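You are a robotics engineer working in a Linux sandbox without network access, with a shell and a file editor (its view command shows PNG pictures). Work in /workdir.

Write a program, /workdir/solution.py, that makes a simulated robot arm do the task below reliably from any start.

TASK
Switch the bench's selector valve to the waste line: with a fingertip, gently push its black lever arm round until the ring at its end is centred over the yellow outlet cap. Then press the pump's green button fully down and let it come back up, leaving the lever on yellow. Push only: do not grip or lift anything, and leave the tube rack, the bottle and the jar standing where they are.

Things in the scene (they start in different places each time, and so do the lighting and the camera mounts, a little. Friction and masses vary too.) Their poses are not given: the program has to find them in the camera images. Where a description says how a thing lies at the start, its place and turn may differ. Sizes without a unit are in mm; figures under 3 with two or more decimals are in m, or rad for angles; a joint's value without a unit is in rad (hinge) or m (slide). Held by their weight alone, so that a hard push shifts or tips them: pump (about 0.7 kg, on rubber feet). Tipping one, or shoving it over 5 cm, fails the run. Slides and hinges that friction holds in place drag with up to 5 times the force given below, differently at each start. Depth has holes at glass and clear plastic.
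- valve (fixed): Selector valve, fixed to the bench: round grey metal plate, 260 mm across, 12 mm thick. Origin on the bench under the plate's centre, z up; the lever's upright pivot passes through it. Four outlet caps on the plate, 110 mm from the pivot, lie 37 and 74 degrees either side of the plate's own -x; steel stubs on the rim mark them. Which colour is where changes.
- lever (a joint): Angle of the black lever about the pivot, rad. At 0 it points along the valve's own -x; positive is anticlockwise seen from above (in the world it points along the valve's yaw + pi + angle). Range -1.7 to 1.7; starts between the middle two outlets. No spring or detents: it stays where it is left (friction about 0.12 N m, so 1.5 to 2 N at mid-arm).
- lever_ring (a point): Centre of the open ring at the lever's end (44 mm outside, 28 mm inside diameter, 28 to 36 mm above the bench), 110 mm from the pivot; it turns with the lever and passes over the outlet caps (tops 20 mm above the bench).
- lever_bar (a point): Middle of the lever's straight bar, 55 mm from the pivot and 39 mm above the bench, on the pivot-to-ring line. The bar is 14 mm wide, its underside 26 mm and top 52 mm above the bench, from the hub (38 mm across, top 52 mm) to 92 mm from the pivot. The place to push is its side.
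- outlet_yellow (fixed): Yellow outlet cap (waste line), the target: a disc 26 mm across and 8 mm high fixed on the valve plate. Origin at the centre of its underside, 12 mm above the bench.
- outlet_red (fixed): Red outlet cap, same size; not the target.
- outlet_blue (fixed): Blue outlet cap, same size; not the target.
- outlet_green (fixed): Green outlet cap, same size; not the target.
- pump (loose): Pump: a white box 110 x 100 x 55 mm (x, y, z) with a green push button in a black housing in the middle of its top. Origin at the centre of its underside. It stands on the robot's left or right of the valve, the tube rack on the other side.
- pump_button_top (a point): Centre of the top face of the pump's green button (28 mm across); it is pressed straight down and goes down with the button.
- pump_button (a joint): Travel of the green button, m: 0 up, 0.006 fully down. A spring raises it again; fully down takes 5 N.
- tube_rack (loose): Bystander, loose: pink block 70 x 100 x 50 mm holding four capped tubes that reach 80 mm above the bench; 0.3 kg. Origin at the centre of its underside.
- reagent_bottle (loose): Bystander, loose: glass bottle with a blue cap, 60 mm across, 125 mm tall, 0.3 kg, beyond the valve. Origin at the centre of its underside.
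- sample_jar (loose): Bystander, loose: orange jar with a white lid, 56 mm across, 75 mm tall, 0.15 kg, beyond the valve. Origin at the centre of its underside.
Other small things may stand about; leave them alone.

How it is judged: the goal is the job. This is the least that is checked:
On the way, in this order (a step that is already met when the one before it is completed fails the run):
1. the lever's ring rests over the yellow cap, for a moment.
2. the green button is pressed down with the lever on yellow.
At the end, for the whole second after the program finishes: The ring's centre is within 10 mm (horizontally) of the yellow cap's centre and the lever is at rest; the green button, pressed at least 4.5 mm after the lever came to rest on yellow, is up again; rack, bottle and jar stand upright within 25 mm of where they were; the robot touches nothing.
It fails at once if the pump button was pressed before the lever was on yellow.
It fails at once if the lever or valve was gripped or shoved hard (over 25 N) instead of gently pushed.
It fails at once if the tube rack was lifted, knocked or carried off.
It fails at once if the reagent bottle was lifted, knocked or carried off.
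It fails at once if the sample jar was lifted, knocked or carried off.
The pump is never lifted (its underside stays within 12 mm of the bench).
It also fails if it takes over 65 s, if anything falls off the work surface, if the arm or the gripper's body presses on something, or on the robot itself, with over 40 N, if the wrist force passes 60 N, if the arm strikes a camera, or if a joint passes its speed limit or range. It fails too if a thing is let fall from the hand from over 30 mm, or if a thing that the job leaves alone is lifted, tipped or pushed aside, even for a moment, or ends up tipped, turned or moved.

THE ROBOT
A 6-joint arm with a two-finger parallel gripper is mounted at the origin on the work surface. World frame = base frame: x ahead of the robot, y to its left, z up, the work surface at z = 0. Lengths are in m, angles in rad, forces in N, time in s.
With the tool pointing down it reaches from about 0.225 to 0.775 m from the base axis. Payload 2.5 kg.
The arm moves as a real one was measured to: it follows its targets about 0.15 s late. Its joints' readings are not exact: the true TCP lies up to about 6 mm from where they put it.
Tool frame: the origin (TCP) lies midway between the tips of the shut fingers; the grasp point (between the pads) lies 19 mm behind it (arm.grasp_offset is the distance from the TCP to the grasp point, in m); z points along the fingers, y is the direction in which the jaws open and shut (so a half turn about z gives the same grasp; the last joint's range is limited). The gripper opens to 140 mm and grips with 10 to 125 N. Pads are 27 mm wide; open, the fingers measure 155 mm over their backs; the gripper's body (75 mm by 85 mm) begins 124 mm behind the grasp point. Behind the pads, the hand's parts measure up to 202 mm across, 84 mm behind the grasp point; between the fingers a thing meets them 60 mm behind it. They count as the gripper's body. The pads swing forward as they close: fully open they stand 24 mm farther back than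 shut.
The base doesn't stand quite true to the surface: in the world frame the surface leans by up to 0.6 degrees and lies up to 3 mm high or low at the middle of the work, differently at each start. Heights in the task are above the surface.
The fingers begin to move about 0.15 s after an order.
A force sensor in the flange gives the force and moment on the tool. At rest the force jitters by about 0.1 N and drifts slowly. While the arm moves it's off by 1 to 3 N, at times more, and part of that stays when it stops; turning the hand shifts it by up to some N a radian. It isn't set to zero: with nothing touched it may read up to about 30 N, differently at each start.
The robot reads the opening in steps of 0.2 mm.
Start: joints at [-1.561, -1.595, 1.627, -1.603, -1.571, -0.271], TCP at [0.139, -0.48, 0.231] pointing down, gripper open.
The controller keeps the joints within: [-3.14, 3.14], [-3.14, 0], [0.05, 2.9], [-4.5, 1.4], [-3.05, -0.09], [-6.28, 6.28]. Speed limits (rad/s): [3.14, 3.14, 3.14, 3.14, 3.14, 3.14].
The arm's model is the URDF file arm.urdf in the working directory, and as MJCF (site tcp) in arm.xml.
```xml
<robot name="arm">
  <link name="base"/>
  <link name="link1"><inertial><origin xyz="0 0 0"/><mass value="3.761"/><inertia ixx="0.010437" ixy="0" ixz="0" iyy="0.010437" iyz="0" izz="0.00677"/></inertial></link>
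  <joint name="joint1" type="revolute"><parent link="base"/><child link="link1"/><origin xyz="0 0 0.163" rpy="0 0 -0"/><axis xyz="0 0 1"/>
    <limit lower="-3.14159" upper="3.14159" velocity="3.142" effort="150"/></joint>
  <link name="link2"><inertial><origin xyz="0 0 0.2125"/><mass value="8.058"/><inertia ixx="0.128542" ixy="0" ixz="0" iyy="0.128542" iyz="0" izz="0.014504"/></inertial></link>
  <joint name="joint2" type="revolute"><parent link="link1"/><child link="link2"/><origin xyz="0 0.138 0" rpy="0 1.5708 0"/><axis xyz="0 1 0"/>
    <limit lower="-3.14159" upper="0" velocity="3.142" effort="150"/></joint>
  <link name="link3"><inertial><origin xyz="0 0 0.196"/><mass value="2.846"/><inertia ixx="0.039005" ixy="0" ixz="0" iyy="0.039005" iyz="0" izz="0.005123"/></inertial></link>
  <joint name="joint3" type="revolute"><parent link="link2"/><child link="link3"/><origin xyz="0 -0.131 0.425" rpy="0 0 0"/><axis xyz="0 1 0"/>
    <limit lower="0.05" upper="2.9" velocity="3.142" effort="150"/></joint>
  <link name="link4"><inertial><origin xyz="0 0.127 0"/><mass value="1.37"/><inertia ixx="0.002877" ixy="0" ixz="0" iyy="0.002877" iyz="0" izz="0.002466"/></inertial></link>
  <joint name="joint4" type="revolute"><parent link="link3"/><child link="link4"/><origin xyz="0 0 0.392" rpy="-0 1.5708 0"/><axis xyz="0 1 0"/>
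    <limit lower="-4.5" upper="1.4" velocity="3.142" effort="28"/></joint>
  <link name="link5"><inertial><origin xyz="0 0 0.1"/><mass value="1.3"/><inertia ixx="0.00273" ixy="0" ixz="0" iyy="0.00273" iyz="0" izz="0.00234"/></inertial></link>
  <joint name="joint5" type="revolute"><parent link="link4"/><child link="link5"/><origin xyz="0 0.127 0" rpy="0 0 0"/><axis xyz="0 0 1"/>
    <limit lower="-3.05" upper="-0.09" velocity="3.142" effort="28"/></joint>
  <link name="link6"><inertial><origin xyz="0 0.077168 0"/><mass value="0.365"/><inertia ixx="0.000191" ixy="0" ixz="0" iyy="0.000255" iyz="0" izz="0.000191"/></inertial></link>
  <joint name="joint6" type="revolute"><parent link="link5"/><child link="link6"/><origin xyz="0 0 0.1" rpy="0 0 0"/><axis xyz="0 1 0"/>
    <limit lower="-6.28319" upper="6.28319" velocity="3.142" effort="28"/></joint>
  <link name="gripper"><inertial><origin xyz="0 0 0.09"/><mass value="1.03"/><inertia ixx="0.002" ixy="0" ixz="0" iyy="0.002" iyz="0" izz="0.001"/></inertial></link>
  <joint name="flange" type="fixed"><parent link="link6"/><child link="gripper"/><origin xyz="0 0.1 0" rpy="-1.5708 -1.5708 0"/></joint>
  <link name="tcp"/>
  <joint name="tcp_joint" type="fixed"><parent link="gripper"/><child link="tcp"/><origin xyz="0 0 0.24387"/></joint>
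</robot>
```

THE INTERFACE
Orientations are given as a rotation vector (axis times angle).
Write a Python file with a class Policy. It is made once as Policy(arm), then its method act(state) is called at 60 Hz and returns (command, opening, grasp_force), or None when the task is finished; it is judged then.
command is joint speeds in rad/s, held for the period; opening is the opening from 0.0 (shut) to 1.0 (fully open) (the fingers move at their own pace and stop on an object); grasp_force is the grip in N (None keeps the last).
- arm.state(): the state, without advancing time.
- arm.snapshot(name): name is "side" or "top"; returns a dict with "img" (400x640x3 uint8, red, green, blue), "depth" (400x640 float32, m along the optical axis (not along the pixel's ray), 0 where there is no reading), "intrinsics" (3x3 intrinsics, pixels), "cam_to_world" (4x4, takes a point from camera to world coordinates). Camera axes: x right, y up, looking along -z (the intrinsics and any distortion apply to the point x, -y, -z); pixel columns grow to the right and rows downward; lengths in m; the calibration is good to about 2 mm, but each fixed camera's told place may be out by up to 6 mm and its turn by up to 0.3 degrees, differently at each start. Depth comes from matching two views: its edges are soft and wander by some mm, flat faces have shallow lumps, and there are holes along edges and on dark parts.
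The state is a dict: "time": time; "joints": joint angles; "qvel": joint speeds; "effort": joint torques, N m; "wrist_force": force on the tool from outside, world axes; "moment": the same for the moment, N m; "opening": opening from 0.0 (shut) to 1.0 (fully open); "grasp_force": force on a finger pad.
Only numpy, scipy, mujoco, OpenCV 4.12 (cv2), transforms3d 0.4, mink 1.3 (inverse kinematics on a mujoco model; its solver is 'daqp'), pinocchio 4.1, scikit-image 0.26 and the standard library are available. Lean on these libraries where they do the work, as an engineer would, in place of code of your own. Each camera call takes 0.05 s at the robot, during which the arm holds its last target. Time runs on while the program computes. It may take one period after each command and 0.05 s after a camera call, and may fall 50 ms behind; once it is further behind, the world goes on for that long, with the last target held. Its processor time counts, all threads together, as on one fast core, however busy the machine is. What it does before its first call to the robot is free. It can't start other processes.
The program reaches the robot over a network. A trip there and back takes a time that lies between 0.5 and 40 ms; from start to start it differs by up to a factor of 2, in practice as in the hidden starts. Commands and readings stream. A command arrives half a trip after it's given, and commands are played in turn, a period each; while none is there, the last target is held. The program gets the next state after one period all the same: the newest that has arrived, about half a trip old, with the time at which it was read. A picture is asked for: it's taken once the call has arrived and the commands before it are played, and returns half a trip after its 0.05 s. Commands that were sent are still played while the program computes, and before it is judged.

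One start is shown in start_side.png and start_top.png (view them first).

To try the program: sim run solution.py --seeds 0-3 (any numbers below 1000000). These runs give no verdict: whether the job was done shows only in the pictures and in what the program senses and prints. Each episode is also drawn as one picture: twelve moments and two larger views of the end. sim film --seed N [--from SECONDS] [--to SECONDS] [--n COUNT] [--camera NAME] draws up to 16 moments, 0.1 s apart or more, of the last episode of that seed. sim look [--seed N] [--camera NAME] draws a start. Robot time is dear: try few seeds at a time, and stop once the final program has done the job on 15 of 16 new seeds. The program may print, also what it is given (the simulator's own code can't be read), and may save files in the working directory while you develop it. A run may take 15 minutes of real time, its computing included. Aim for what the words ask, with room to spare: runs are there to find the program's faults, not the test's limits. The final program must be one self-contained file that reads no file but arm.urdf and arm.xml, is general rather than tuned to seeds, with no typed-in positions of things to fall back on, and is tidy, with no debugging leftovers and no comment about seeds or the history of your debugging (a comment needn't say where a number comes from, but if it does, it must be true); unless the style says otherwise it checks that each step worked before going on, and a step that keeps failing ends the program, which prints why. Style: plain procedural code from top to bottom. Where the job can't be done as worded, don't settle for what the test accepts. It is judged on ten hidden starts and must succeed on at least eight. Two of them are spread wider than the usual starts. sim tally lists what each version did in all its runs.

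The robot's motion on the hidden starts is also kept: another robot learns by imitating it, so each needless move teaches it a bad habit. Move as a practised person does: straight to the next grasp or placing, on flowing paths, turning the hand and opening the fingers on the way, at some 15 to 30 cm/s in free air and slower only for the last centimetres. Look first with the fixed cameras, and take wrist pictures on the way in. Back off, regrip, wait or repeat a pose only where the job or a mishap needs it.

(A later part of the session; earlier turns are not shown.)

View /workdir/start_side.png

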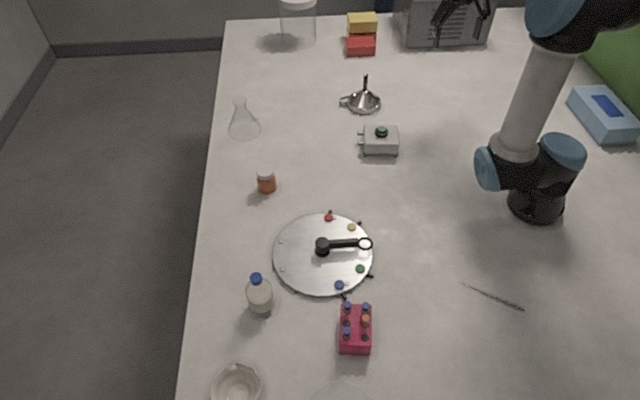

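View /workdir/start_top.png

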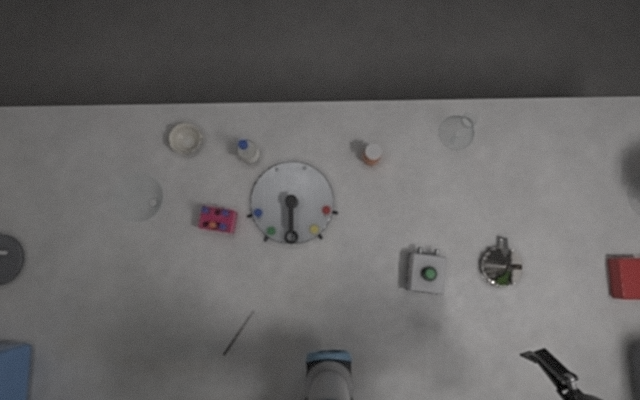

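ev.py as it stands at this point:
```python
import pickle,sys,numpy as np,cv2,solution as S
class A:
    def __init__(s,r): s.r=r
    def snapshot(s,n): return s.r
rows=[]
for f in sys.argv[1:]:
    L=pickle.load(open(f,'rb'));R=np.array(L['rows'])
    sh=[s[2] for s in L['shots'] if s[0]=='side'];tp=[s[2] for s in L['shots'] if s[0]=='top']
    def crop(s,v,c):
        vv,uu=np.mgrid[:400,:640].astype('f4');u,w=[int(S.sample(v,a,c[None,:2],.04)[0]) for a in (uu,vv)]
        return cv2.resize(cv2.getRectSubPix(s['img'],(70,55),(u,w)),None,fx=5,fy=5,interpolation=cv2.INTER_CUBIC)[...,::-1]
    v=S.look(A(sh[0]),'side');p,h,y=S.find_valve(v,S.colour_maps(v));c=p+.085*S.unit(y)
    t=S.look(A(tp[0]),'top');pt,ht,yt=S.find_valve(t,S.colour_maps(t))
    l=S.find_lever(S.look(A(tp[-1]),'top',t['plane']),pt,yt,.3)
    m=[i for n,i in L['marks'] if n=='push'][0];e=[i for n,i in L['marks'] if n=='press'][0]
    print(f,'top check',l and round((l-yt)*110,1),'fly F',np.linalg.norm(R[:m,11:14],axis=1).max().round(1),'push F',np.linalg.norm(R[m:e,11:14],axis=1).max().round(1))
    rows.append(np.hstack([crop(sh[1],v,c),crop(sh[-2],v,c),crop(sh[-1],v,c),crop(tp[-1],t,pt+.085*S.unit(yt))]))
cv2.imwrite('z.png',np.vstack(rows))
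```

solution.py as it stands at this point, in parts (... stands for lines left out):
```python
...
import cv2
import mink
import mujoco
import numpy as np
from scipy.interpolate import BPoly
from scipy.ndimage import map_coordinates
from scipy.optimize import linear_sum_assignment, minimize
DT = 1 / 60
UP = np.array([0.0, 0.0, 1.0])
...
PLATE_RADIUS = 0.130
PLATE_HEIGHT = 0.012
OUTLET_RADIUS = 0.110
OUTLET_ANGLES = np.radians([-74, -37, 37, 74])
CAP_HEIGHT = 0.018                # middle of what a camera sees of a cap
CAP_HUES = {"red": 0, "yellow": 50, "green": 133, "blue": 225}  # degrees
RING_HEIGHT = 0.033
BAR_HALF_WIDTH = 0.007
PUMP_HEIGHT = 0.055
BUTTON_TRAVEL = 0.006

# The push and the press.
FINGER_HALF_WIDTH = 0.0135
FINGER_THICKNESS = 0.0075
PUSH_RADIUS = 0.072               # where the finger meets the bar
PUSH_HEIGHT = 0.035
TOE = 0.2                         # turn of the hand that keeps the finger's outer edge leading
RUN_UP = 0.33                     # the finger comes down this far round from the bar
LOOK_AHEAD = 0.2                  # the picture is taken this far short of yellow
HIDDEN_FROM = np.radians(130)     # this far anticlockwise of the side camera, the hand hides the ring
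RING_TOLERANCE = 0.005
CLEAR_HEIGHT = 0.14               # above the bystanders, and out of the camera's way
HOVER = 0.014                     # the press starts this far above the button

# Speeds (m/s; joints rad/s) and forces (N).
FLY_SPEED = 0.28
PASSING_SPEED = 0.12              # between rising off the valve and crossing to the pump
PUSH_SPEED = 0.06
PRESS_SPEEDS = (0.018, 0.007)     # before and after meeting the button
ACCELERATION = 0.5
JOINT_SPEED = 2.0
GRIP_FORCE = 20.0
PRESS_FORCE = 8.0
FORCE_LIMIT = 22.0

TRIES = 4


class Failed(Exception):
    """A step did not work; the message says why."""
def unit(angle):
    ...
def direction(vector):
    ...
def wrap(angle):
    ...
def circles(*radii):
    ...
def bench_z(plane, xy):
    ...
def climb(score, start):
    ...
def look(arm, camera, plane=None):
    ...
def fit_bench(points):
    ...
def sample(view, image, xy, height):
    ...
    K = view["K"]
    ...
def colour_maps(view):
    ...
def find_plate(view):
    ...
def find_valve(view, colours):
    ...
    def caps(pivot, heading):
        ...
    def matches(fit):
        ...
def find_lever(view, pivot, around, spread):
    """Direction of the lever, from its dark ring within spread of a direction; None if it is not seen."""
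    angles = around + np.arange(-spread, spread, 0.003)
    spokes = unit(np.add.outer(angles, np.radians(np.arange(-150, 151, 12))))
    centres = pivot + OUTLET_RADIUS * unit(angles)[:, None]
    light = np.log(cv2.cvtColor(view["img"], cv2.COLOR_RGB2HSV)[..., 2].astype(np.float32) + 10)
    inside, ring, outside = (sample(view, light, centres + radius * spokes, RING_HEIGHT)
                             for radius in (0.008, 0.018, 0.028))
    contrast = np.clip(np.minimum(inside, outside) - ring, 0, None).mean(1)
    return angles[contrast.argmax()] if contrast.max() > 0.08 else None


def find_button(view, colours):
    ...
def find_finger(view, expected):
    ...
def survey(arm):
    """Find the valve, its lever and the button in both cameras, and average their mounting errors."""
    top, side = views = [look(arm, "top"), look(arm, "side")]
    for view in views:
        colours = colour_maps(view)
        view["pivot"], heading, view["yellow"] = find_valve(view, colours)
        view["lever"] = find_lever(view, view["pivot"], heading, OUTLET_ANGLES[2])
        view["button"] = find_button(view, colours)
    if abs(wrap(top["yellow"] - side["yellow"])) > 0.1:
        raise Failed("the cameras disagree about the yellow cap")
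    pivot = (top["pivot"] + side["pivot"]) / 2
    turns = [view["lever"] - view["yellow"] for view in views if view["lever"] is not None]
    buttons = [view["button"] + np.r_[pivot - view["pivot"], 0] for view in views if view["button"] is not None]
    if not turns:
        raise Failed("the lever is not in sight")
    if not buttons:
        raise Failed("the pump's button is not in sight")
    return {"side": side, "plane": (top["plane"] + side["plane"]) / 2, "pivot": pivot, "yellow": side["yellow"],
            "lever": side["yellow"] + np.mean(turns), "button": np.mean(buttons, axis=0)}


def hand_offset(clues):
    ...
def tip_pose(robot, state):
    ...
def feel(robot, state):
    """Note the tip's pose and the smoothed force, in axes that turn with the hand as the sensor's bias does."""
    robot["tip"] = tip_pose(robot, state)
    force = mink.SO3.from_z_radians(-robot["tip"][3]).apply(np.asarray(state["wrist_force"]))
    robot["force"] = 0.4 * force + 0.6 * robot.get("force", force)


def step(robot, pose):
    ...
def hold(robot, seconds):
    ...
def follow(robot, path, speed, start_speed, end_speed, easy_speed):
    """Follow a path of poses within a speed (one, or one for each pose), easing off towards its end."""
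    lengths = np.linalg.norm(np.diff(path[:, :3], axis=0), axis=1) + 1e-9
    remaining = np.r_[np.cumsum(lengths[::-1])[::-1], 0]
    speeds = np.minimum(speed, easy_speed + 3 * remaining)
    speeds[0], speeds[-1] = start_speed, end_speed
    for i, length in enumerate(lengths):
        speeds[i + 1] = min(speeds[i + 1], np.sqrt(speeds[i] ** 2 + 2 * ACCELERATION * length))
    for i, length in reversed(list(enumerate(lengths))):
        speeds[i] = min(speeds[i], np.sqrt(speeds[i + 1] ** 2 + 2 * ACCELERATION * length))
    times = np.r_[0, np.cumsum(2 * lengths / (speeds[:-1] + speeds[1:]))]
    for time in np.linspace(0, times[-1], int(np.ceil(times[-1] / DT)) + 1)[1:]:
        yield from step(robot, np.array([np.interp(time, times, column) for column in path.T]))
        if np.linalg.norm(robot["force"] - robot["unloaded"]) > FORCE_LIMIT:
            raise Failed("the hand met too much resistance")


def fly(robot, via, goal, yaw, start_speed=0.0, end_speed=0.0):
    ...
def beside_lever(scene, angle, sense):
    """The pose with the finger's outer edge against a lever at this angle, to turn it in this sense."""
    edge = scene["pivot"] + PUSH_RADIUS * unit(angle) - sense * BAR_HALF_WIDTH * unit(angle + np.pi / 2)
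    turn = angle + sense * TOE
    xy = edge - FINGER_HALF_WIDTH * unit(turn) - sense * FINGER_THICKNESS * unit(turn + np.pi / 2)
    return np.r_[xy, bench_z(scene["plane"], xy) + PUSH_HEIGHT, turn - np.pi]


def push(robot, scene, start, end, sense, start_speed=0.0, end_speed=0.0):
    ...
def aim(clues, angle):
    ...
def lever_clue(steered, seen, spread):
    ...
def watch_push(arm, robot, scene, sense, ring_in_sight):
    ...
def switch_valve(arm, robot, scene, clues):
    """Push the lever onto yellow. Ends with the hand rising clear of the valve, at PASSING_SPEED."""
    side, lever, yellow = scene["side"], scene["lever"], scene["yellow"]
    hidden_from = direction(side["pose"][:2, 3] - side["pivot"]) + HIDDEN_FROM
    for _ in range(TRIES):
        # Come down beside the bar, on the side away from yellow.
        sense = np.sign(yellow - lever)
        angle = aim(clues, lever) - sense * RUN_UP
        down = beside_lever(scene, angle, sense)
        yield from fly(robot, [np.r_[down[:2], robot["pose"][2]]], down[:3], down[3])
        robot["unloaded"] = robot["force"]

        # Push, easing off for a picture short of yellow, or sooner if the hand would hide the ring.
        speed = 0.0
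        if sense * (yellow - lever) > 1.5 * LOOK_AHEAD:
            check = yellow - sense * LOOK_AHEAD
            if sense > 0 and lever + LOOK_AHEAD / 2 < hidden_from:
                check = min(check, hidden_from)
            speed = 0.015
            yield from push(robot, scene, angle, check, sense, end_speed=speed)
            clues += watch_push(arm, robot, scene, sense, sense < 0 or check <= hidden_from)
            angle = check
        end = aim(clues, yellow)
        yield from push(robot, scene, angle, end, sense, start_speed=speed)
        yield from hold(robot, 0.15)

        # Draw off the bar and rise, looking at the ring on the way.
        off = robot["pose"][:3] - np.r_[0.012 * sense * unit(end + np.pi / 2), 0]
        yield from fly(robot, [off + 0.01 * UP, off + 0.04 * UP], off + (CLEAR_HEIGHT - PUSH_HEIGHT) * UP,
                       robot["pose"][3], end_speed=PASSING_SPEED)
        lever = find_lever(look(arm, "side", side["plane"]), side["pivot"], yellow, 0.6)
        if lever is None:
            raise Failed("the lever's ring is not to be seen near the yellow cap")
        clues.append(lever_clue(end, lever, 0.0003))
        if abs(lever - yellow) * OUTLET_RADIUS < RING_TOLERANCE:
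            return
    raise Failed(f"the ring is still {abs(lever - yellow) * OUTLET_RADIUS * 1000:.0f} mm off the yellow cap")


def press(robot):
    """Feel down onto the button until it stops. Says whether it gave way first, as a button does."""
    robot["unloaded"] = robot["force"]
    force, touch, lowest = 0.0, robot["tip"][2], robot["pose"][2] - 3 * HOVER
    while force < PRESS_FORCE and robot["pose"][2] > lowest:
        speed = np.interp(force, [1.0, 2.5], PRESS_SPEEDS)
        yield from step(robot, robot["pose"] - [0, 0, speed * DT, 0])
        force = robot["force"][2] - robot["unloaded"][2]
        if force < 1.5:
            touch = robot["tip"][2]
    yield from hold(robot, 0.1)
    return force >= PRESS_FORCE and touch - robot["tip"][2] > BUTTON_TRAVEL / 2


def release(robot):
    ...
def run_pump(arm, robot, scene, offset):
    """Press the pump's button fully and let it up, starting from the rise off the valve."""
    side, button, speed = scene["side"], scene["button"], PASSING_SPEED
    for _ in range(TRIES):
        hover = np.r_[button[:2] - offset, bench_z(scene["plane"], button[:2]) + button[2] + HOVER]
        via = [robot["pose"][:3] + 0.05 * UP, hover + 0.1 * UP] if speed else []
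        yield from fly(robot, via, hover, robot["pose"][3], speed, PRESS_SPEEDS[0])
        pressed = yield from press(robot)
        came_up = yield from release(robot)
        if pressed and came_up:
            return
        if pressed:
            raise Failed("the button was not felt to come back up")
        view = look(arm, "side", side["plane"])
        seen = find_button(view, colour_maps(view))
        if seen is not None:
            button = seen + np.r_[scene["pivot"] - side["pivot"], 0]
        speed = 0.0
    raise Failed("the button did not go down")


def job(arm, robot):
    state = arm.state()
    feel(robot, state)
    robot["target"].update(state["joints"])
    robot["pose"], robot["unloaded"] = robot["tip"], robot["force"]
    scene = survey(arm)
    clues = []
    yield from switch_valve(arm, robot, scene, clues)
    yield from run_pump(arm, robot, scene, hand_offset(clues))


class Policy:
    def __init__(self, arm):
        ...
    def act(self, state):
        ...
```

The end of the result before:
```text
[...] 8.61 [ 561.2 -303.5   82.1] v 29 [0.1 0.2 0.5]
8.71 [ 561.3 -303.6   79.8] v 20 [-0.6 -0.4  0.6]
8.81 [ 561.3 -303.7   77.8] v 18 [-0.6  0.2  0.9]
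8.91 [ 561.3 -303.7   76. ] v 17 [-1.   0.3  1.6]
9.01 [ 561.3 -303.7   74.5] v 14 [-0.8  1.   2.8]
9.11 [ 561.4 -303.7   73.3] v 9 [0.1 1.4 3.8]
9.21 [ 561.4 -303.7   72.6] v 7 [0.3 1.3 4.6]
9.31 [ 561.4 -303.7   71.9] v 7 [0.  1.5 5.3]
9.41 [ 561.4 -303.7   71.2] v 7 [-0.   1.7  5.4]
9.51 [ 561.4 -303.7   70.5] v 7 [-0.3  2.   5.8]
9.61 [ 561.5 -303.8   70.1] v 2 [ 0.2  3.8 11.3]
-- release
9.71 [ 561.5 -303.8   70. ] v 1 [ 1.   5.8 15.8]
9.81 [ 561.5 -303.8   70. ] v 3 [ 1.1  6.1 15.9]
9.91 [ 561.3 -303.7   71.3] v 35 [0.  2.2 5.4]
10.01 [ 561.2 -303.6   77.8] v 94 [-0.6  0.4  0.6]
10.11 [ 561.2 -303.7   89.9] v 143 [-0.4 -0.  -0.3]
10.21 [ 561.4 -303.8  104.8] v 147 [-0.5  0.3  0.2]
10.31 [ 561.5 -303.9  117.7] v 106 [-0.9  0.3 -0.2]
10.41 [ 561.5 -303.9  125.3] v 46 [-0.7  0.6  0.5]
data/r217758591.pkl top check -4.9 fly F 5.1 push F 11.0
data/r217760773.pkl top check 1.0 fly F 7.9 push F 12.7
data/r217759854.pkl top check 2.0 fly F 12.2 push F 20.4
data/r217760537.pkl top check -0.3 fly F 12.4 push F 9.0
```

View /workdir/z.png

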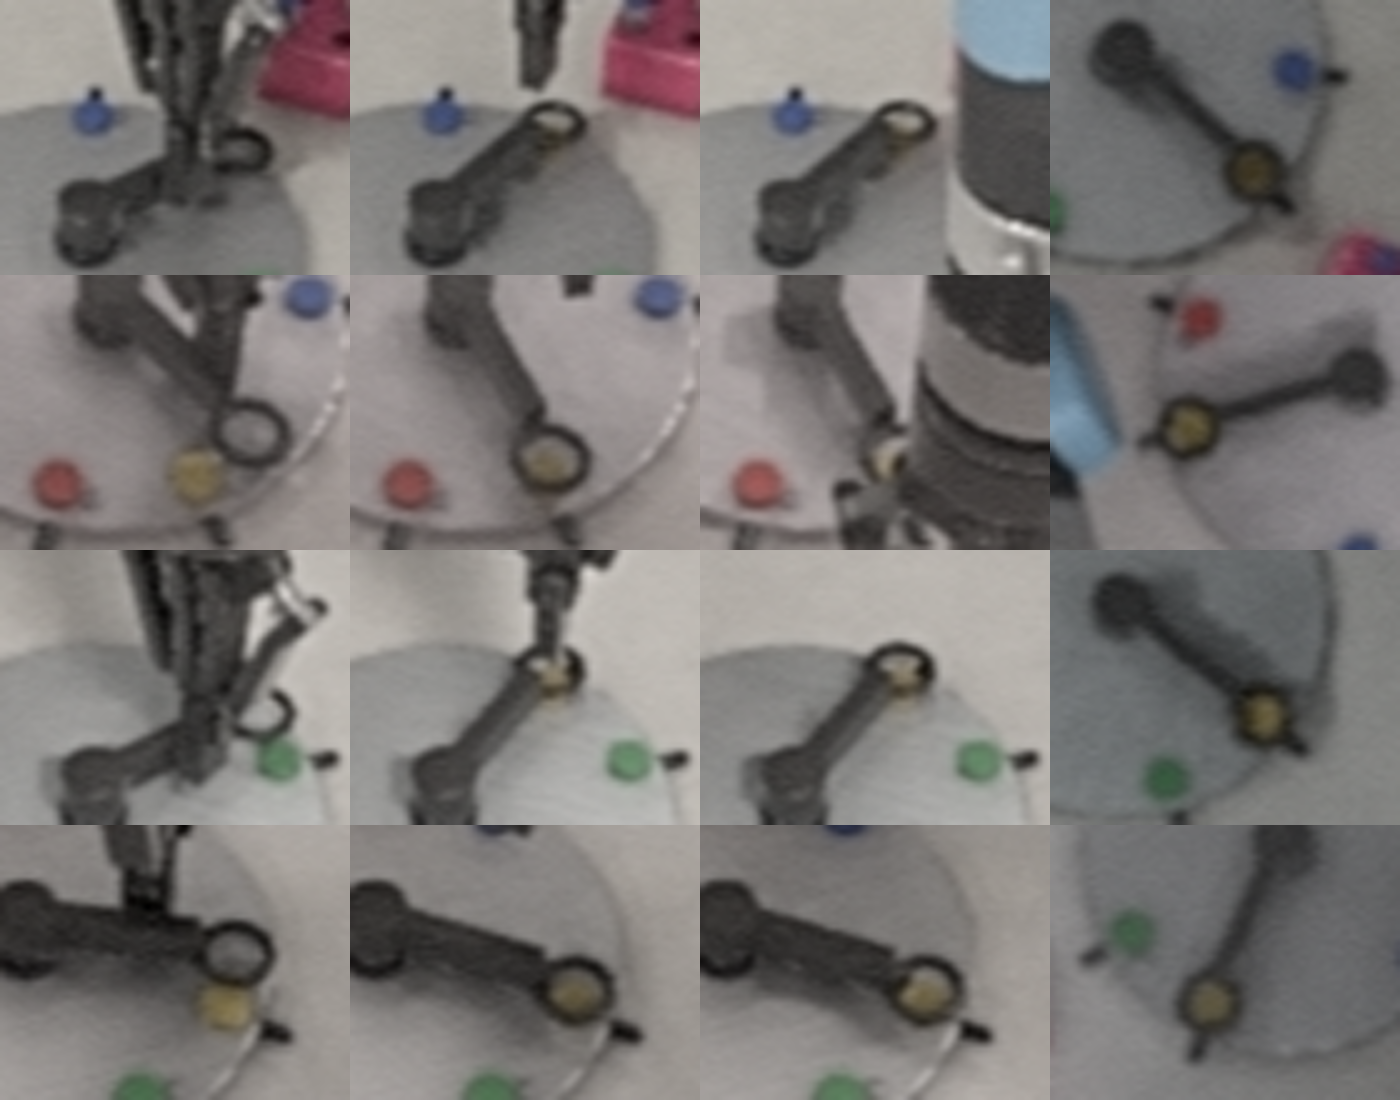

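```bash
cd /workdir; cat > t5.py <<'E'
import pickle,glob,numpy as np,cv2,solution as S
np.set_printoptions(precision=2,suppress=True,linewidth=200)
class A:
    def __init__(s,r): s.r=r
    def snapshot(s,n): return s.r
def fl(view,pivot,around,spread,mode):
    angles = around + np.arange(-spread, spread, 0.003)
    spokes = S.unit(np.add.outer(angles, np.radians(np.arange(-150, 151, 12))))
    centres = pivot + .11 * S.unit(angles)[:, None]
    im=view['img'].astype('f4');mx=im.max(2);mn=im.min(2)
    light=np.log(mx+10+(mx-mn)*(1 if mode else 0))
    i,r,o=(S.sample(view, light, centres + radius * spokes, .033) for radius in (0.008, 0.018, 0.028))
    c=np.clip(np.minimum(i,o)-r,0,None).mean(1) if mode<2 else (np.clip(i-r,-.1,.5)+np.clip(o-r,-.1,.5)).mean(1)/2
    if mode==3: c=(c+np.clip(np.minimum(i,o)-r,0,None).mean(1))/2
    k=c.argmax();return np.array([(angles[k]-around)*110,c[k],c[abs(angles-angles[k])>.09].max()])
for f in sorted(glob.glob('data/r*.pkl')):
    L=pickle.load(open(f,'rb'))
    for cam,idx in (('side',[0,1,-2]),('top',[0,-1])):
        sh=[s[2] for s in L['shots'] if s[0]==cam]
        v=S.look(A(sh[0]),cam);p,h,y=S.find_valve(v,S.colour_maps(v))
        for k in idx:
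            w=S.look(A(sh[k]),cam,v['plane']);print(f[-10:],cam,k,*[fl(w,p,h if k==0 else y,.65,m) for m in range(4)])
E
python t5.py
```

```text
200399.pkl side 0 [11.    0.46  0.13] [11.    0.41  0.12] [11.33  0.44  0.18] [11.    0.42  0.13]
200399.pkl side 1 [-25.63   0.53   0.25] [-25.3    0.48   0.23] [-25.3    0.43   0.23] [-25.3    0.46   0.22]
200399.pkl side -2 [-1.87  0.47  0.37] [-2.86  0.43  0.34] [-2.86  0.4   0.19] [-2.86  0.41  0.26]
200399.pkl top 0 [11.    0.49  0.08] [11.    0.47  0.08] [10.67  0.48  0.12] [11.    0.48  0.08]
200399.pkl top -1 [-0.55  0.45  0.08] [-0.55  0.47  0.08] [-0.88  0.45  0.11] [-0.55  0.46  0.08]
202115.pkl side 0 [0.11 0.28 0.08] [0.11 0.26 0.08] [-0.22  0.33  0.13] [-0.22  0.29  0.1 ]
202115.pkl side 1 [18.26  0.39  0.1 ] [18.26  0.35  0.11] [18.59  0.37  0.18] [18.59  0.36  0.13]
202115.pkl side -2 [0.77 0.45 0.12] [0.44 0.46 0.1 ] [1.1  0.44 0.2 ] [0.44 0.45 0.15]
202115.pkl top 0 [-0.55  0.35  0.05] [-0.55  0.35  0.05] [-0.88  0.42  0.11] [-0.88  0.38  0.07]
202115.pkl top -1 [1.76 0.48 0.1 ] [1.76 0.47 0.09] [1.76 0.46 0.12] [1.76 0.46 0.1 ]
308917.pkl side 0 [-13.75   0.43   0.22] [-13.75   0.4    0.2 ] [-13.09   0.4    0.15] [-13.42   0.4    0.16]
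308917.pkl side 1 [-71.17   0.47   0.17] [-71.17   0.44   0.17] [-69.52   0.39   0.15] [-70.84   0.41   0.16]
308917.pkl side -2 [-0.88  0.21  0.12] [-1.21  0.19  0.1 ] [-3.85  0.15  0.07] [-1.54  0.16  0.08]
308917.pkl top 0 [-12.76   0.37   0.08] [-12.76   0.37   0.07] [-13.09   0.41   0.18] [-12.76   0.39   0.09]
308917.pkl top -1 [43.01  0.06  0.06] [68.09  0.08  0.06] [-2.2   0.18  0.09] [-2.2   0.09  0.08]
758591.pkl side 0 [-13.75   0.43   0.22] [-13.75   0.4    0.2 ] [-13.09   0.4    0.15] [-13.42   0.4    0.16]
758591.pkl side 1 [-31.9    0.41   0.14] [-31.9    0.37   0.11] [-32.23   0.35   0.17] [-32.23   0.36   0.12]
758591.pkl side -2 [-1.54  0.47  0.13] [-1.87  0.46  0.1 ] [-1.21  0.39  0.13] [-1.54  0.42  0.11]
758591.pkl top 0 [-12.76   0.37   0.08] [-12.76   0.37   0.07] [-13.09   0.41   0.18] [-12.76   0.39   0.09]
758591.pkl top -1 [-4.84  0.17  0.08] [-2.2   0.31  0.11] [-1.87  0.38  0.14] [-2.2   0.34  0.13]
759854.pkl side 0 [25.85  0.6   0.16] [25.85  0.57  0.17] [26.51  0.49  0.19] [25.85  0.53  0.18]
759854.pkl side 1 [-44.44   0.46   0.15] [-44.44   0.45   0.14] [-46.75   0.37   0.18] [-45.76   0.39   0.16]
759854.pkl side -2 [1.1  0.5  0.08] [1.1  0.49 0.08] [0.77 0.43 0.09] [1.1  0.46 0.08]
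759854.pkl top 0 [25.85  0.35  0.09] [25.85  0.35  0.09] [25.85  0.41  0.09] [25.85  0.38  0.09]
759854.pkl top -1 [1.76 0.39 0.11] [2.09 0.4  0.11] [2.09 0.43 0.14] [2.09 0.41 0.12]
760537.pkl side 0 [-20.68   0.54   0.11] [-20.68   0.5    0.12] [-19.36   0.45   0.11] [-20.68   0.47   0.1 ]
760537.pkl side 1 [21.56  0.67  0.14] [21.56  0.58  0.13] [23.21  0.46  0.2 ] [21.89  0.52  0.14]
760537.pkl side -2 [-1.54  0.58  0.14] [-1.87  0.6   0.14] [-0.22  0.47  0.13] [-1.54  0.53  0.14]
760537.pkl top 0 [-20.68   0.29   0.06] [-20.68   0.3    0.06] [-20.68   0.4    0.16] [-20.68   0.35   0.08]
760537.pkl top -1 [-0.22  0.34  0.06] [0.11 0.4  0.08] [-0.55  0.44  0.12] [-0.22  0.42  0.1 ]
760773.pkl side 0 [10.67  0.36  0.09] [10.67  0.34  0.09] [11.    0.41  0.08] [10.67  0.37  0.08]
760773.pkl side 1 [31.46  0.55  0.1 ] [31.46  0.52  0.1 ] [31.79  0.49  0.14] [31.79  0.51  0.12]
760773.pkl side -2 [1.1  0.54 0.11] [0.77 0.56 0.11] [1.1  0.48 0.1 ] [0.77 0.52 0.1 ]
760773.pkl top 0 [11.    0.34  0.08] [11.33  0.33  0.07] [11.    0.42  0.18] [11.    0.37  0.11]
760773.pkl top -1 [1.1  0.43 0.12] [0.77 0.49 0.11] [1.1  0.48 0.14] [1.1  0.49 0.12]
```

```bash
cd /workdir; python - <<'E'
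s=open('solution.py').read()
def rep(a,b):
    global s
    assert s.count(a)==1,a
    s=s.replace(a,b)
rep('''    light = np.log(cv2.cvtColor(view["img"], cv2.COLOR_RGB2HSV)[..., 2].astype(np.float32) + 10)
''','''    _, saturation, value = cv2.split(cv2.cvtColor(view["img"], cv2.COLOR_RGB2HSV).astype(np.float32))
    light = np.log(value * (1 + saturation / 255) + 10)  # a coloured cap in the ring's shade counts as light
''')
rep('''    contrast = np.clip(np.minimum(inside, outside) - ring, 0, None).mean(1)
    return angles[contrast.argmax()] if contrast.max() > 0.08 else None
''','''    each_side = np.clip([inside - ring, outside - ring], -0.1, 0.5).mean(0)
    both_sides = np.clip(np.minimum(inside, outside) - ring, 0, None)
    contrast = (each_side + both_sides).mean(1) / 2
    return angles[contrast.argmax()] if contrast.max() > 0.15 else None
''')
rep('''"lever": side["yellow"] + np.mean(turns), "button": np.mean(buttons, axis=0)}''',
'''"lever": side["yellow"] + turns[0], "button": np.r_[np.mean(buttons, axis=0)[:2], np.max(buttons, axis=0)[2]]}''')
rep('''    """Note the tip's pose and the smoothed force, in axes that turn with the hand as the sensor's bias does."""
    robot["tip"] = tip_pose(robot, state)
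    force = mink.SO3.from_z_radians(-robot["tip"][3]).apply(np.asarray(state["wrist_force"]))
''','''    """Note the tip's pose and the smoothed force."""
    robot["tip"] = tip_pose(robot, state)
    force = np.asarray(state["wrist_force"])
''')
rep('''    for time in np.linspace(0, times[-1], int(np.ceil(times[-1] / DT)) + 1)[1:]:
        yield from step(robot, np.array([np.interp(time, times, column) for column in path.T]))
        if np.linalg.norm(robot["force"] - robot["unloaded"]) > FORCE_LIMIT:
            raise Failed("the hand met too much resistance")
''','''    usual = robot["force"]
    for time in np.linspace(0, times[-1], int(np.ceil(times[-1] / DT)) + 1)[1:]:
        yield from step(robot, np.array([np.interp(time, times, column) for column in path.T]))
        usual = usual + (robot["force"] - usual) * DT / 0.5  # the sensor's zero shifts as the hand turns
        if np.linalg.norm(robot["force"] - usual) > BUMP_FORCE:
            raise Failed("the hand ran into something")
''')
rep("FORCE_LIMIT = 22.0","BUMP_FORCE = 20.0")
rep('''down[:3], down[3])
        robot["unloaded"] = robot["force"]
''','''down[:3], down[3])
''')
rep('''robot["pose"], robot["unloaded"] = robot["tip"], robot["force"]''','''robot["pose"] = robot["tip"]''')
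rep("CLEAR_HEIGHT = 0.14 ","CLEAR_HEIGHT = 0.155")
rep("HOVER = 0.014","HOVER = 0.017")
rep("- 3 * HOVER","- 2 * HOVER")
rep('hover + 0.1 * UP]','hover + 0.09 * UP]')
rep('+ 0.05 * UP, hover','+ 0.04 * UP, hover')
open('solution.py','w').write(s)
E
sed -i "s/rb\['force'\]-rb\['unloaded'\]/rb['force']/" tail.txt
python - <<'E'
s=open('/workdir/ev.py').read()
s=s.replace("    print(f,'top","    U=R[0,11:14].copy()\n    for r in R: U+=(r[11:14]-U)/30; r[11:14]-=U\n    print(f,'top").replace("R[m:e,","R[m:e-1,")
open('/workdir/ev.py','w').write(s)
E
# fault injection: first push overshoots / undershoots, first press misses
cat > fault.txt <<'E'

_aim=aim; _n=[0]
def aim(clues, angle):
    _n[0]+=1
    return _aim(clues,angle)+(0.12 if _n[0]==2 else 0)
_rp0=run_pump
def run_pump(a,r,s,o):
    s['button']=s['button']+[0.034,0,-0.008]; yield from _rp0(a,r,s,o)
E
cat solution.py fault.txt tail.txt > dev.py; sim run dev.py --seeds 8-9
```

```text
seed 8: ran (18.15 s, 0.09 s of it while the program computed)
  peaks (forces smoothed over 0.04 s; joint_speed as a share of its limit): {'wrist_N': 27.5, 'joint_speed': 0.33}
  printed:
    pivot [ 0.583 -0.022] lever/yellow [189.5 231.2] button [0.4116 0.3056 0.0783] z 79.3
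      finger -2.0
      lever steered 212.0 seen 209.6  to yellow -41.6 mm
      lever steered 240.3 seen 237.6  to yellow 12.2 mm
      lever steered 233.9 seen 233.6  to yellow 4.6 mm
      offset [-1.1  2. ]
    press False z 68.0
    release False z 120.8
    press True z 73.0
    release True z 126.5
    data/r217903266.pkl
seed 9: ran (20.97 s, 0.13 s of it while the program computed)
  peaks (forces smoothed over 0.04 s; joint_speed as a share of its limit): {'wrist_N': 25.07, 'joint_speed': 0.33}
  printed:
    pivot [ 0.635 -0.058] lever/yellow [193.7 250.7] button [ 0.6461 -0.3158  0.0766] z 74.4
      finger -0.2
      lever steered 215.9 seen 210.1  to yellow -78.1 mm
      lever steered 259.9 seen 259.7  to yellow 17.2 mm
      lever steered 252.1 seen 253.7  to yellow 5.6 mm
      lever steered 250.9 seen 252.5  to yellow 3.3 mm
      offset [3.5 9.2]
    press False z 57.8
    release False z 110.1
    press True z 74.0
    release True z 127.3
    data/r217910331.pkl
seed 8 drawn, picture: /workdir/pics/film_17_8.png
seed 9 drawn, picture: /workdir/pics/film_17_9.png
2 run
```

```bash
cd /workdir; python - <<'E'
s=open('solution.py').read()
s=s.replace("FINGER_THICKNESS = 0.0075\n","FINGER_THICKNESS = 0.0075\nGIVE = 0.0015                     # how far the hand yields while it pushes\n")
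s=s.replace("sense * BAR_HALF_WIDTH * unit","sense * (BAR_HALF_WIDTH - GIVE) * unit")
open('solution.py','w').write(s)
E
cat solution.py tail.txt > dev.py; sim run dev.py --seeds 100-107 | tee o.txt | grep -v drawn; python ev.py $(grep -o 'data/r.*pkl' o.txt); python -c "
import cv2,numpy as np
z=cv2.imread('z.png');h=len(z)//2;cv2.imwrite('z.png',cv2.resize(np.hstack([z[:h],z[h:]]),None,fx=.65,fy=.65,interpolation=cv2.INTER_AREA))"
```

View /workdir/z.png

```text
seed 100: ran (12.14 s, 0.12 s of it while the program computed)
  peaks (forces smoothed over 0.04 s; joint_speed as a share of its limit): {'wrist_N': 18.18, 'joint_speed': 0.33}
  printed:
    pivot [0.675 0.025] lever/yellow [158.5 199. ] button [ 0.5405 -0.2867  0.0776] z 75.7
      finger -2.4
      lever steered 186.1 seen 186.4  to yellow -24.2 mm
      lever steered 199.1 seen 199.0  to yellow 0.0 mm
      offset [-2.1 -0.7]
    press True z 73.2
    release True z 126.6
    data/r217971409.pkl
seed 101: ran (12.22 s, 0.1 s of it while the program computed)
  peaks (forces smoothed over 0.04 s; joint_speed as a share of its limit): {'wrist_N': 21.04, 'joint_speed': 0.34}
  printed:
    pivot [ 0.621 -0.091] lever/yellow [164.7 217.9] button [0.4215 0.2037 0.0774] z 74.4
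      finger 0.0
      lever steered 204.9 seen 201.5  to yellow -31.5 mm
      lever steered 220.7 seen 218.7  to yellow 1.7 mm
      offset [2.1 5.1]
    press True z 68.2
    release True z 121.7
    data/r217967101.pkl
seed 102: ran (16.3 s, 0.09 s of it while the program computed)
  peaks (forces smoothed over 0.04 s; joint_speed as a share of its limit): {'wrist_N': 18.74, 'joint_speed': 0.33}
  printed:
    pivot [ 0.647 -0.011] lever/yellow [185.9 256.5] button [0.4509 0.2897 0.0778] z 82.0
      finger -2.8
      lever steered 217.2 seen 215.1  to yellow -79.5 mm
      lever steered 258.7 seen 259.8  to yellow 6.3 mm
      lever steered 255.7 seen 255.0  to yellow -3.0 mm
      offset [1.2 4.3]
    press True z 72.8
    release True z 126.4
    data/r217976440.pkl
seed 103: ran (12.2 s, 0.11 s of it while the program computed)
  peaks (forces smoothed over 0.04 s; joint_speed as a share of its limit): {'wrist_N': 20.99, 'joint_speed': 0.33}
  printed:
    pivot [0.647 0.027] lever/yellow [219.3 281.5] button [0.4378 0.1767 0.0797] z 75.4
      finger -0.4
      lever steered 281.8 seen 280.6  to yellow -1.6 mm
      offset [-1.2 -1.2]
    press True z 69.7
    release True z 123.2
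    data/r217967878.pkl
seed 104: ran (12.14 s)
  peaks (forces smoothed over 0.04 s; joint_speed as a share of its limit): {'wrist_N': 20.3, 'joint_speed': 0.34}
  printed:
    pivot [0.587 0.014] lever/yellow [149.2  68.7] button [0.5009 0.2574 0.0781] z 78.2
      finger -7.0
      lever steered 81.8 seen 89.5  to yellow 39.9 mm
      lever steered 62.1 seen 70.5  to yellow 3.3 mm
      offset [-9.6  4.1]
    press True z 74.1
    release True z 127.5
    data/r218003639.pkl
seed 105: ran (12.18 s, 0.12 s of it while the program computed)
  peaks (forces smoothed over 0.04 s; joint_speed as a share of its limit): {'wrist_N': 17.9, 'joint_speed': 0.34}
  printed:
    pivot [0.6   0.062] lever/yellow [193.6 109.5] button [0.507  0.2544 0.0769] z 77.9
      finger -3.3
      lever steered 122.5 seen 122.6  to yellow 25.3 mm
      lever steered 108.7 seen 108.6  to yellow -1.6 mm
      offset [-0.4  0.8]
    press True z 76.1
    release True z 129.6
    data/r218007305.pkl
seed 106: ran (12.75 s, 0.07 s of it while the program computed)
  peaks (forces smoothed over 0.04 s; joint_speed as a share of its limit): {'wrist_N': 15.63, 'joint_speed': 0.34}
  printed:
    pivot [ 0.545 -0.05 ] lever/yellow [182.4 258.5] button [0.5653 0.3648 0.0781] z 76.0
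      finger 0.3
      lever steered 212.7 seen 212.2  to yellow -89.0 mm
      lever steered 258.4 seen 259.2  to yellow 1.3 mm
      offset [1.3 1.5]
    press True z 75.4
    release True z 128.7
    data/r218009108.pkl
seed 107: ran (11.27 s, 0.11 s of it while the program computed)
  peaks (forces smoothed over 0.04 s; joint_speed as a share of its limit): {'wrist_N': 17.96, 'joint_speed': 0.34}
  printed:
    pivot [ 0.542 -0.039] lever/yellow [177.2 213.7] button [ 0.5374 -0.2612  0.0775] z 75.7
      finger -0.7
      lever steered 200.7 seen 198.6  to yellow -29.1 mm
      lever steered 215.6 seen 213.9  to yellow 0.3 mm
      offset [0.2 2.7]
    press True z 73.9
    release True z 127.4
    data/r218013293.pkl
8 run
data/r217971409.pkl top check 2.3 fly F 3.2 push F 6.8
data/r217967101.pkl top check -0.7 fly F 3.2 push F 8.2
data/r217976440.pkl top check -4.6 fly F 2.2 push F 4.6
data/r217967878.pkl top check -0.7 fly F 3.2 push F 5.8
data/r218003639.pkl top check 3.3 fly F 2.4 push F 8.1
data/r218007305.pkl top check -1.6 fly F 3.6 push F 8.3
data/r218009108.pkl top check 0.3 fly F 2.5 push F 4.7
data/r218013293.pkl top check 1.0 fly F 3.9 push F 4.6
```

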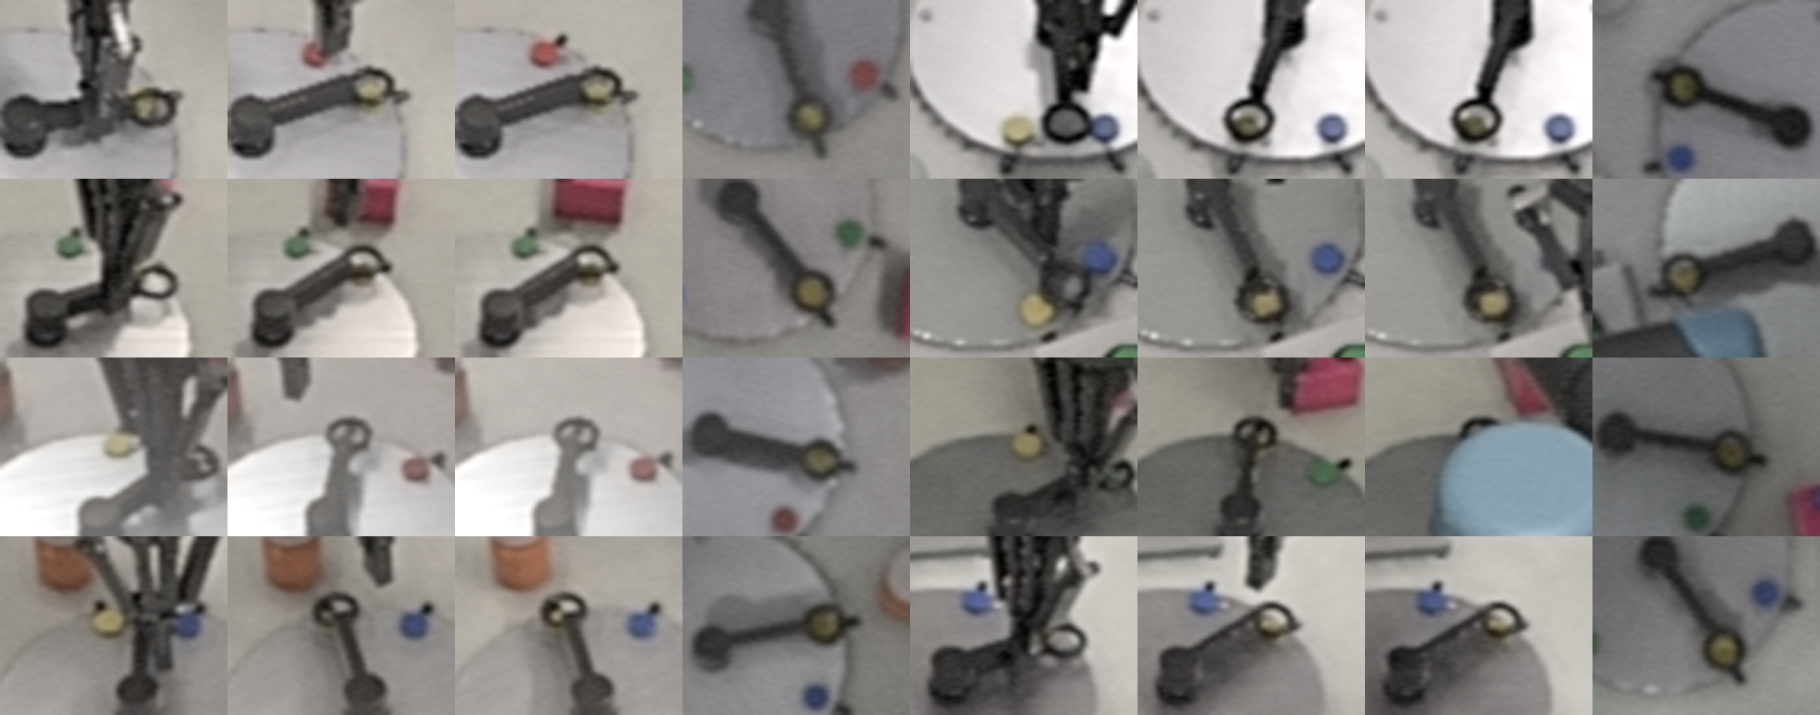

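```bash
cd /workdir; cat > t6.py <<'E'
import pickle,glob,numpy as np,cv2,solution as S
np.set_printoptions(precision=2,suppress=True,linewidth=220)
class A:
    def __init__(s,r): s.r=r
    def snapshot(s,n): return s.r
class B:
    def __init__(s,L): s.L=L
    def snapshot(s,n): return [x[2] for x in s.L['shots'] if x[0]==n][0]
def fl(view,pivot,around,spread):
    angles = around + np.arange(-spread, spread, 0.003)
    spokes = S.unit(np.add.outer(angles, np.radians(np.arange(-150, 151, 12))))
    centres = pivot + .11 * S.unit(angles)[:, None]
    im=view['img'].astype('f4');mx=im.max(2);mn=im.min(2)
    light=np.log(mx+10+(mx-mn))
    def con(light):
        i,r,o=(S.sample(view, light, centres + radius * spokes, .033) for radius in (0.008, 0.018, 0.028))
        return ((np.clip(i-r,-.1,.5)+np.clip(o-r,-.1,.5)).mean(1)/2+np.clip(np.minimum(i,o)-r,0,None).mean(1))/2
    c1=con(light);H=view['height'];c2=con(-np.clip(np.where(H<-.5,.025,H),.012,.036)/.03)
    out=[]
    for c in (c1,c2,c1+c2):
        k=c.argmax();out.append(np.array([(angles[k]-around)*110,c[k],c[abs(angles-angles[k])>.09].max()]))
    return out
F=sorted(glob.glob('data/r*.pkl'))[3:]
for f in F:
    L=pickle.load(open(f,'rb'));sh=[s[2] for s in L['shots'] if s[0]=='side']
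    v=S.look(A(sh[0]),'side');col=S.colour_maps(v);p,h,y=S.find_valve(v,col)
    caps=[max(S.sample(v,c,p+.11*S.unit(h+a)+S.circles(.004,.008,.011),.018).mean() for c in col.values()) for a in S.OUTLET_ANGLES]
    print(f[-10:],'caps',np.array(caps))
    for k in [1,-2]:
        w=S.look(A(sh[k]),'side',v['plane']);print('   ',k,*fl(w,p,y if k<0 else (y+h)/2,.65))
print()
for f in F:
    L=pickle.load(open(f,'rb'));R=np.array(L['rows']);sc=S.survey(B(L));sd=sc['side'];sense=np.sign(sc['yellow']-sc['lever'])
    (_,i,s1),(_,j,s2)=L['shots'][2:4]
    v=S.look(A(s1),'side',sd['plane']);tip=(R[i,14:18]+R[i-1,14:18])/2;a1=tip[3]+np.pi-sense*S.TOE
    a2=R[j,4]+np.pi-sense*S.TOE
    b1=S.find_lever(v,sd['pivot'],a1,.3);b2=S.find_lever(S.look(A(s2),'side',sd['plane']),sd['pivot'],sc['yellow'],.6)
    if b1 is None: continue
    g=0 if f>'data/r21796' else .0015*sense
    e=np.linalg.solve([S.unit(b1+np.pi/2),S.unit(b2+np.pi/2)],[.072*np.sin(b1-a1)+g,.072*np.sin(b2-a2)+g])
    ex=tip[:2]+sd['pivot']-sc['pivot'];ac=S.unit(S.direction(ex-v['pose'][:2,3])+np.pi/2);o=[]
    for lo,hi,rad in [(.06,.085,.045),(.056,.068,.03),(.056,.075,.03),(.07,.09,.035)]:
        P=v['xy'][(v['height']>lo)&(v['height']<hi)]-ex;P=P[np.linalg.norm(P,axis=1)<rad]@ac
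        o+=[np.percentile(P,[5,95]).mean()-e@ac,np.median(P)-e@ac]
    print(f[-10:],np.degrees([b1,b2-b1]).round(),'true lat %.1f'%(e@ac*1e3),(np.array(o)*1e3).round(1))
E
python t6.py
```

```text
758591.pkl caps [0.33 0.19 0.18 0.3 ]
    1 [3.41 0.36 0.12] [0.77 0.38 0.08] [2.42 0.7  0.17]
    -2 [-1.54  0.42  0.11] [-2.2   0.38  0.13] [-1.87  0.8   0.23]
759854.pkl caps [0.33 0.29 0.14 0.18]
    1 [25.19  0.39  0.16] [27.83  0.19  0.08] [25.52  0.58  0.22]
    -2 [1.1  0.46 0.08] [0.11 0.23 0.08] [0.44 0.69 0.13]
760537.pkl caps [0.16 0.2  0.3  0.33]
    1 [-13.75   0.52   0.15] [-14.08   0.47   0.08] [-13.75   0.99   0.2 ]
    -2 [-1.54  0.53  0.14] [-0.88  0.42  0.09] [-1.21  0.94  0.2 ]
760773.pkl caps [0.24 0.17 0.23 0.12]
    1 [-3.85  0.51  0.12] [-3.52  0.44  0.11] [-3.52  0.94  0.2 ]
    -2 [0.77 0.52 0.1 ] [2.42 0.51 0.1 ] [1.43 1.01 0.19]
903266.pkl caps [0.18 0.07 0.09 0.17]
    1 [-6.16  0.41  0.12] [-7.15  0.28  0.08] [-6.49  0.69  0.2 ]
    -2 [4.4  0.35 0.09] [4.4  0.34 0.08] [4.4  0.69 0.15]
910331.pkl caps [0.1  0.2  0.12 0.14]
    1 [-6.82  0.29  0.08] [-10.45   0.31   0.08] [-7.48  0.58  0.16]
    -2 [3.41 0.39 0.07] [1.76 0.28 0.08] [2.75 0.66 0.13]
967101.pkl caps [0.22 0.2  0.13 0.09]
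    1 [4.07 0.54 0.16] [4.07 0.38 0.07] [4.07 0.93 0.2 ]
    -2 [1.76 0.49 0.17] [3.41 0.43 0.1 ] [2.75 0.9  0.23]
967878.pkl caps [0.14 0.29 0.31 0.18]
    1 [34.43  0.24  0.21] [-2.53  0.08  0.06] [32.45  0.28  0.23]
    -2 [-1.54  0.38  0.1 ] [-2.86  0.39  0.08] [-2.2   0.76  0.17]
971409.pkl caps [0.3  0.15 0.14 0.28]
    1 [11.33  0.5   0.13] [10.34  0.42  0.09] [10.67  0.91  0.21]
    -2 [0.11 0.49 0.12] [-0.22  0.4   0.13] [-0.22  0.89  0.25]
976440.pkl caps [0.1  0.05 0.09 0.07]
    1 [-8.47  0.21  0.07] [-7.15  0.26  0.06] [-7.48  0.46  0.12]
    -2 [-3.19  0.3   0.07] [-2.2   0.26  0.06] [-2.53  0.56  0.12]
003639.pkl caps [0.13 0.18 0.02 0.16]
    1 [-31.24   0.65   0.16] [-31.9    0.51   0.09] [-31.24   1.16   0.25]
    -2 [3.41 0.71 0.14] [3.41 0.47 0.1 ] [3.41 1.18 0.19]
007305.pkl caps [0.21 0.33 0.19 0.32]
    1 [-45.76   0.37   0.12] [-47.74   0.49   0.08] [-47.41   0.83   0.19]
    -2 [-1.54  0.49  0.1 ] [-4.18  0.46  0.08] [-2.53  0.92  0.16]
009108.pkl caps [0.34 0.34 0.18 0.18]
    1 [-18.04   0.27   0.13] [-19.36   0.28   0.08] [-19.03   0.54   0.21]
    -2 [1.1  0.38 0.14] [0.77 0.35 0.08] [0.77 0.73 0.19]
013293.pkl caps [0.33 0.16 0.18 0.31]
    1 [6.71 0.47 0.26] [4.4  0.34 0.08] [5.72 0.79 0.28]
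    -2 [0.44 0.57 0.13] [-0.22  0.41  0.1 ] [0.11 0.98 0.22]

758591.pkl [212.  16.] true lat -4.6 [6.4 6.  3.1 5.8 3.1 5.8 5.9 6. ]
759854.pkl [207.  24.] true lat -1.7 [-0.9  2.4 -0.5  3.8 -2.8  2.5  2.8  0.6]
760537.pkl [169. -12.] true lat -5.0 [ 0.2 -4.   2.1 -1.8  2.  -1.8 -1.4 -2.8]
760773.pkl [123. -16.] true lat -5.4 [ 4.2  0.  -0.7 -3.5  1.  -1.   4.7  0.5]
903266.pkl [210.  28.] true lat -3.2 [1.7 3.  3.2 2.6 2.1 3.  1.6 3.5]
910331.pkl [210.  50.] true lat 1.7 [-1.3  1.  -1.3  0.2 -0.1  2.9 -1.9  3.4]
967101.pkl [201.  17.] true lat -0.7 [ 1.1  4.1 -1.1 -0.2 -0.3  1.5  1.1  1.9]
967878.pkl [263.  18.] true lat -4.2 [5.1 4.6 4.2 5.2 4.2 5.  5.9 2.2]
971409.pkl [187.  13.] true lat -9.4 [ 6.9 11.3  7.4  8.7  7.4  8.7  6.6 11.3]
976440.pkl [215.  45.] true lat 1.7 [-3.9 -0.1  0.5  0.2  1.2  0.2 -4.   1.2]
003639.pkl [ 90. -19.] true lat -8.9 [3.4 4.  6.7 9.  6.6 7.6 2.8 2.9]
007305.pkl [123. -14.] true lat -2.3 [-0.3 -0.9  2.9  0.2  0.8 -1.  -0.4 -0.6]
009108.pkl [212.  47.] true lat 1.0 [-0.   0.8 -0.7  2.1 -0.3  1.2 -1.6  0.3]
013293.pkl [199.  15.] true lat -4.0 [3.7 6.  4.2 8.2 4.5 6.8 5.4 4.5]
```

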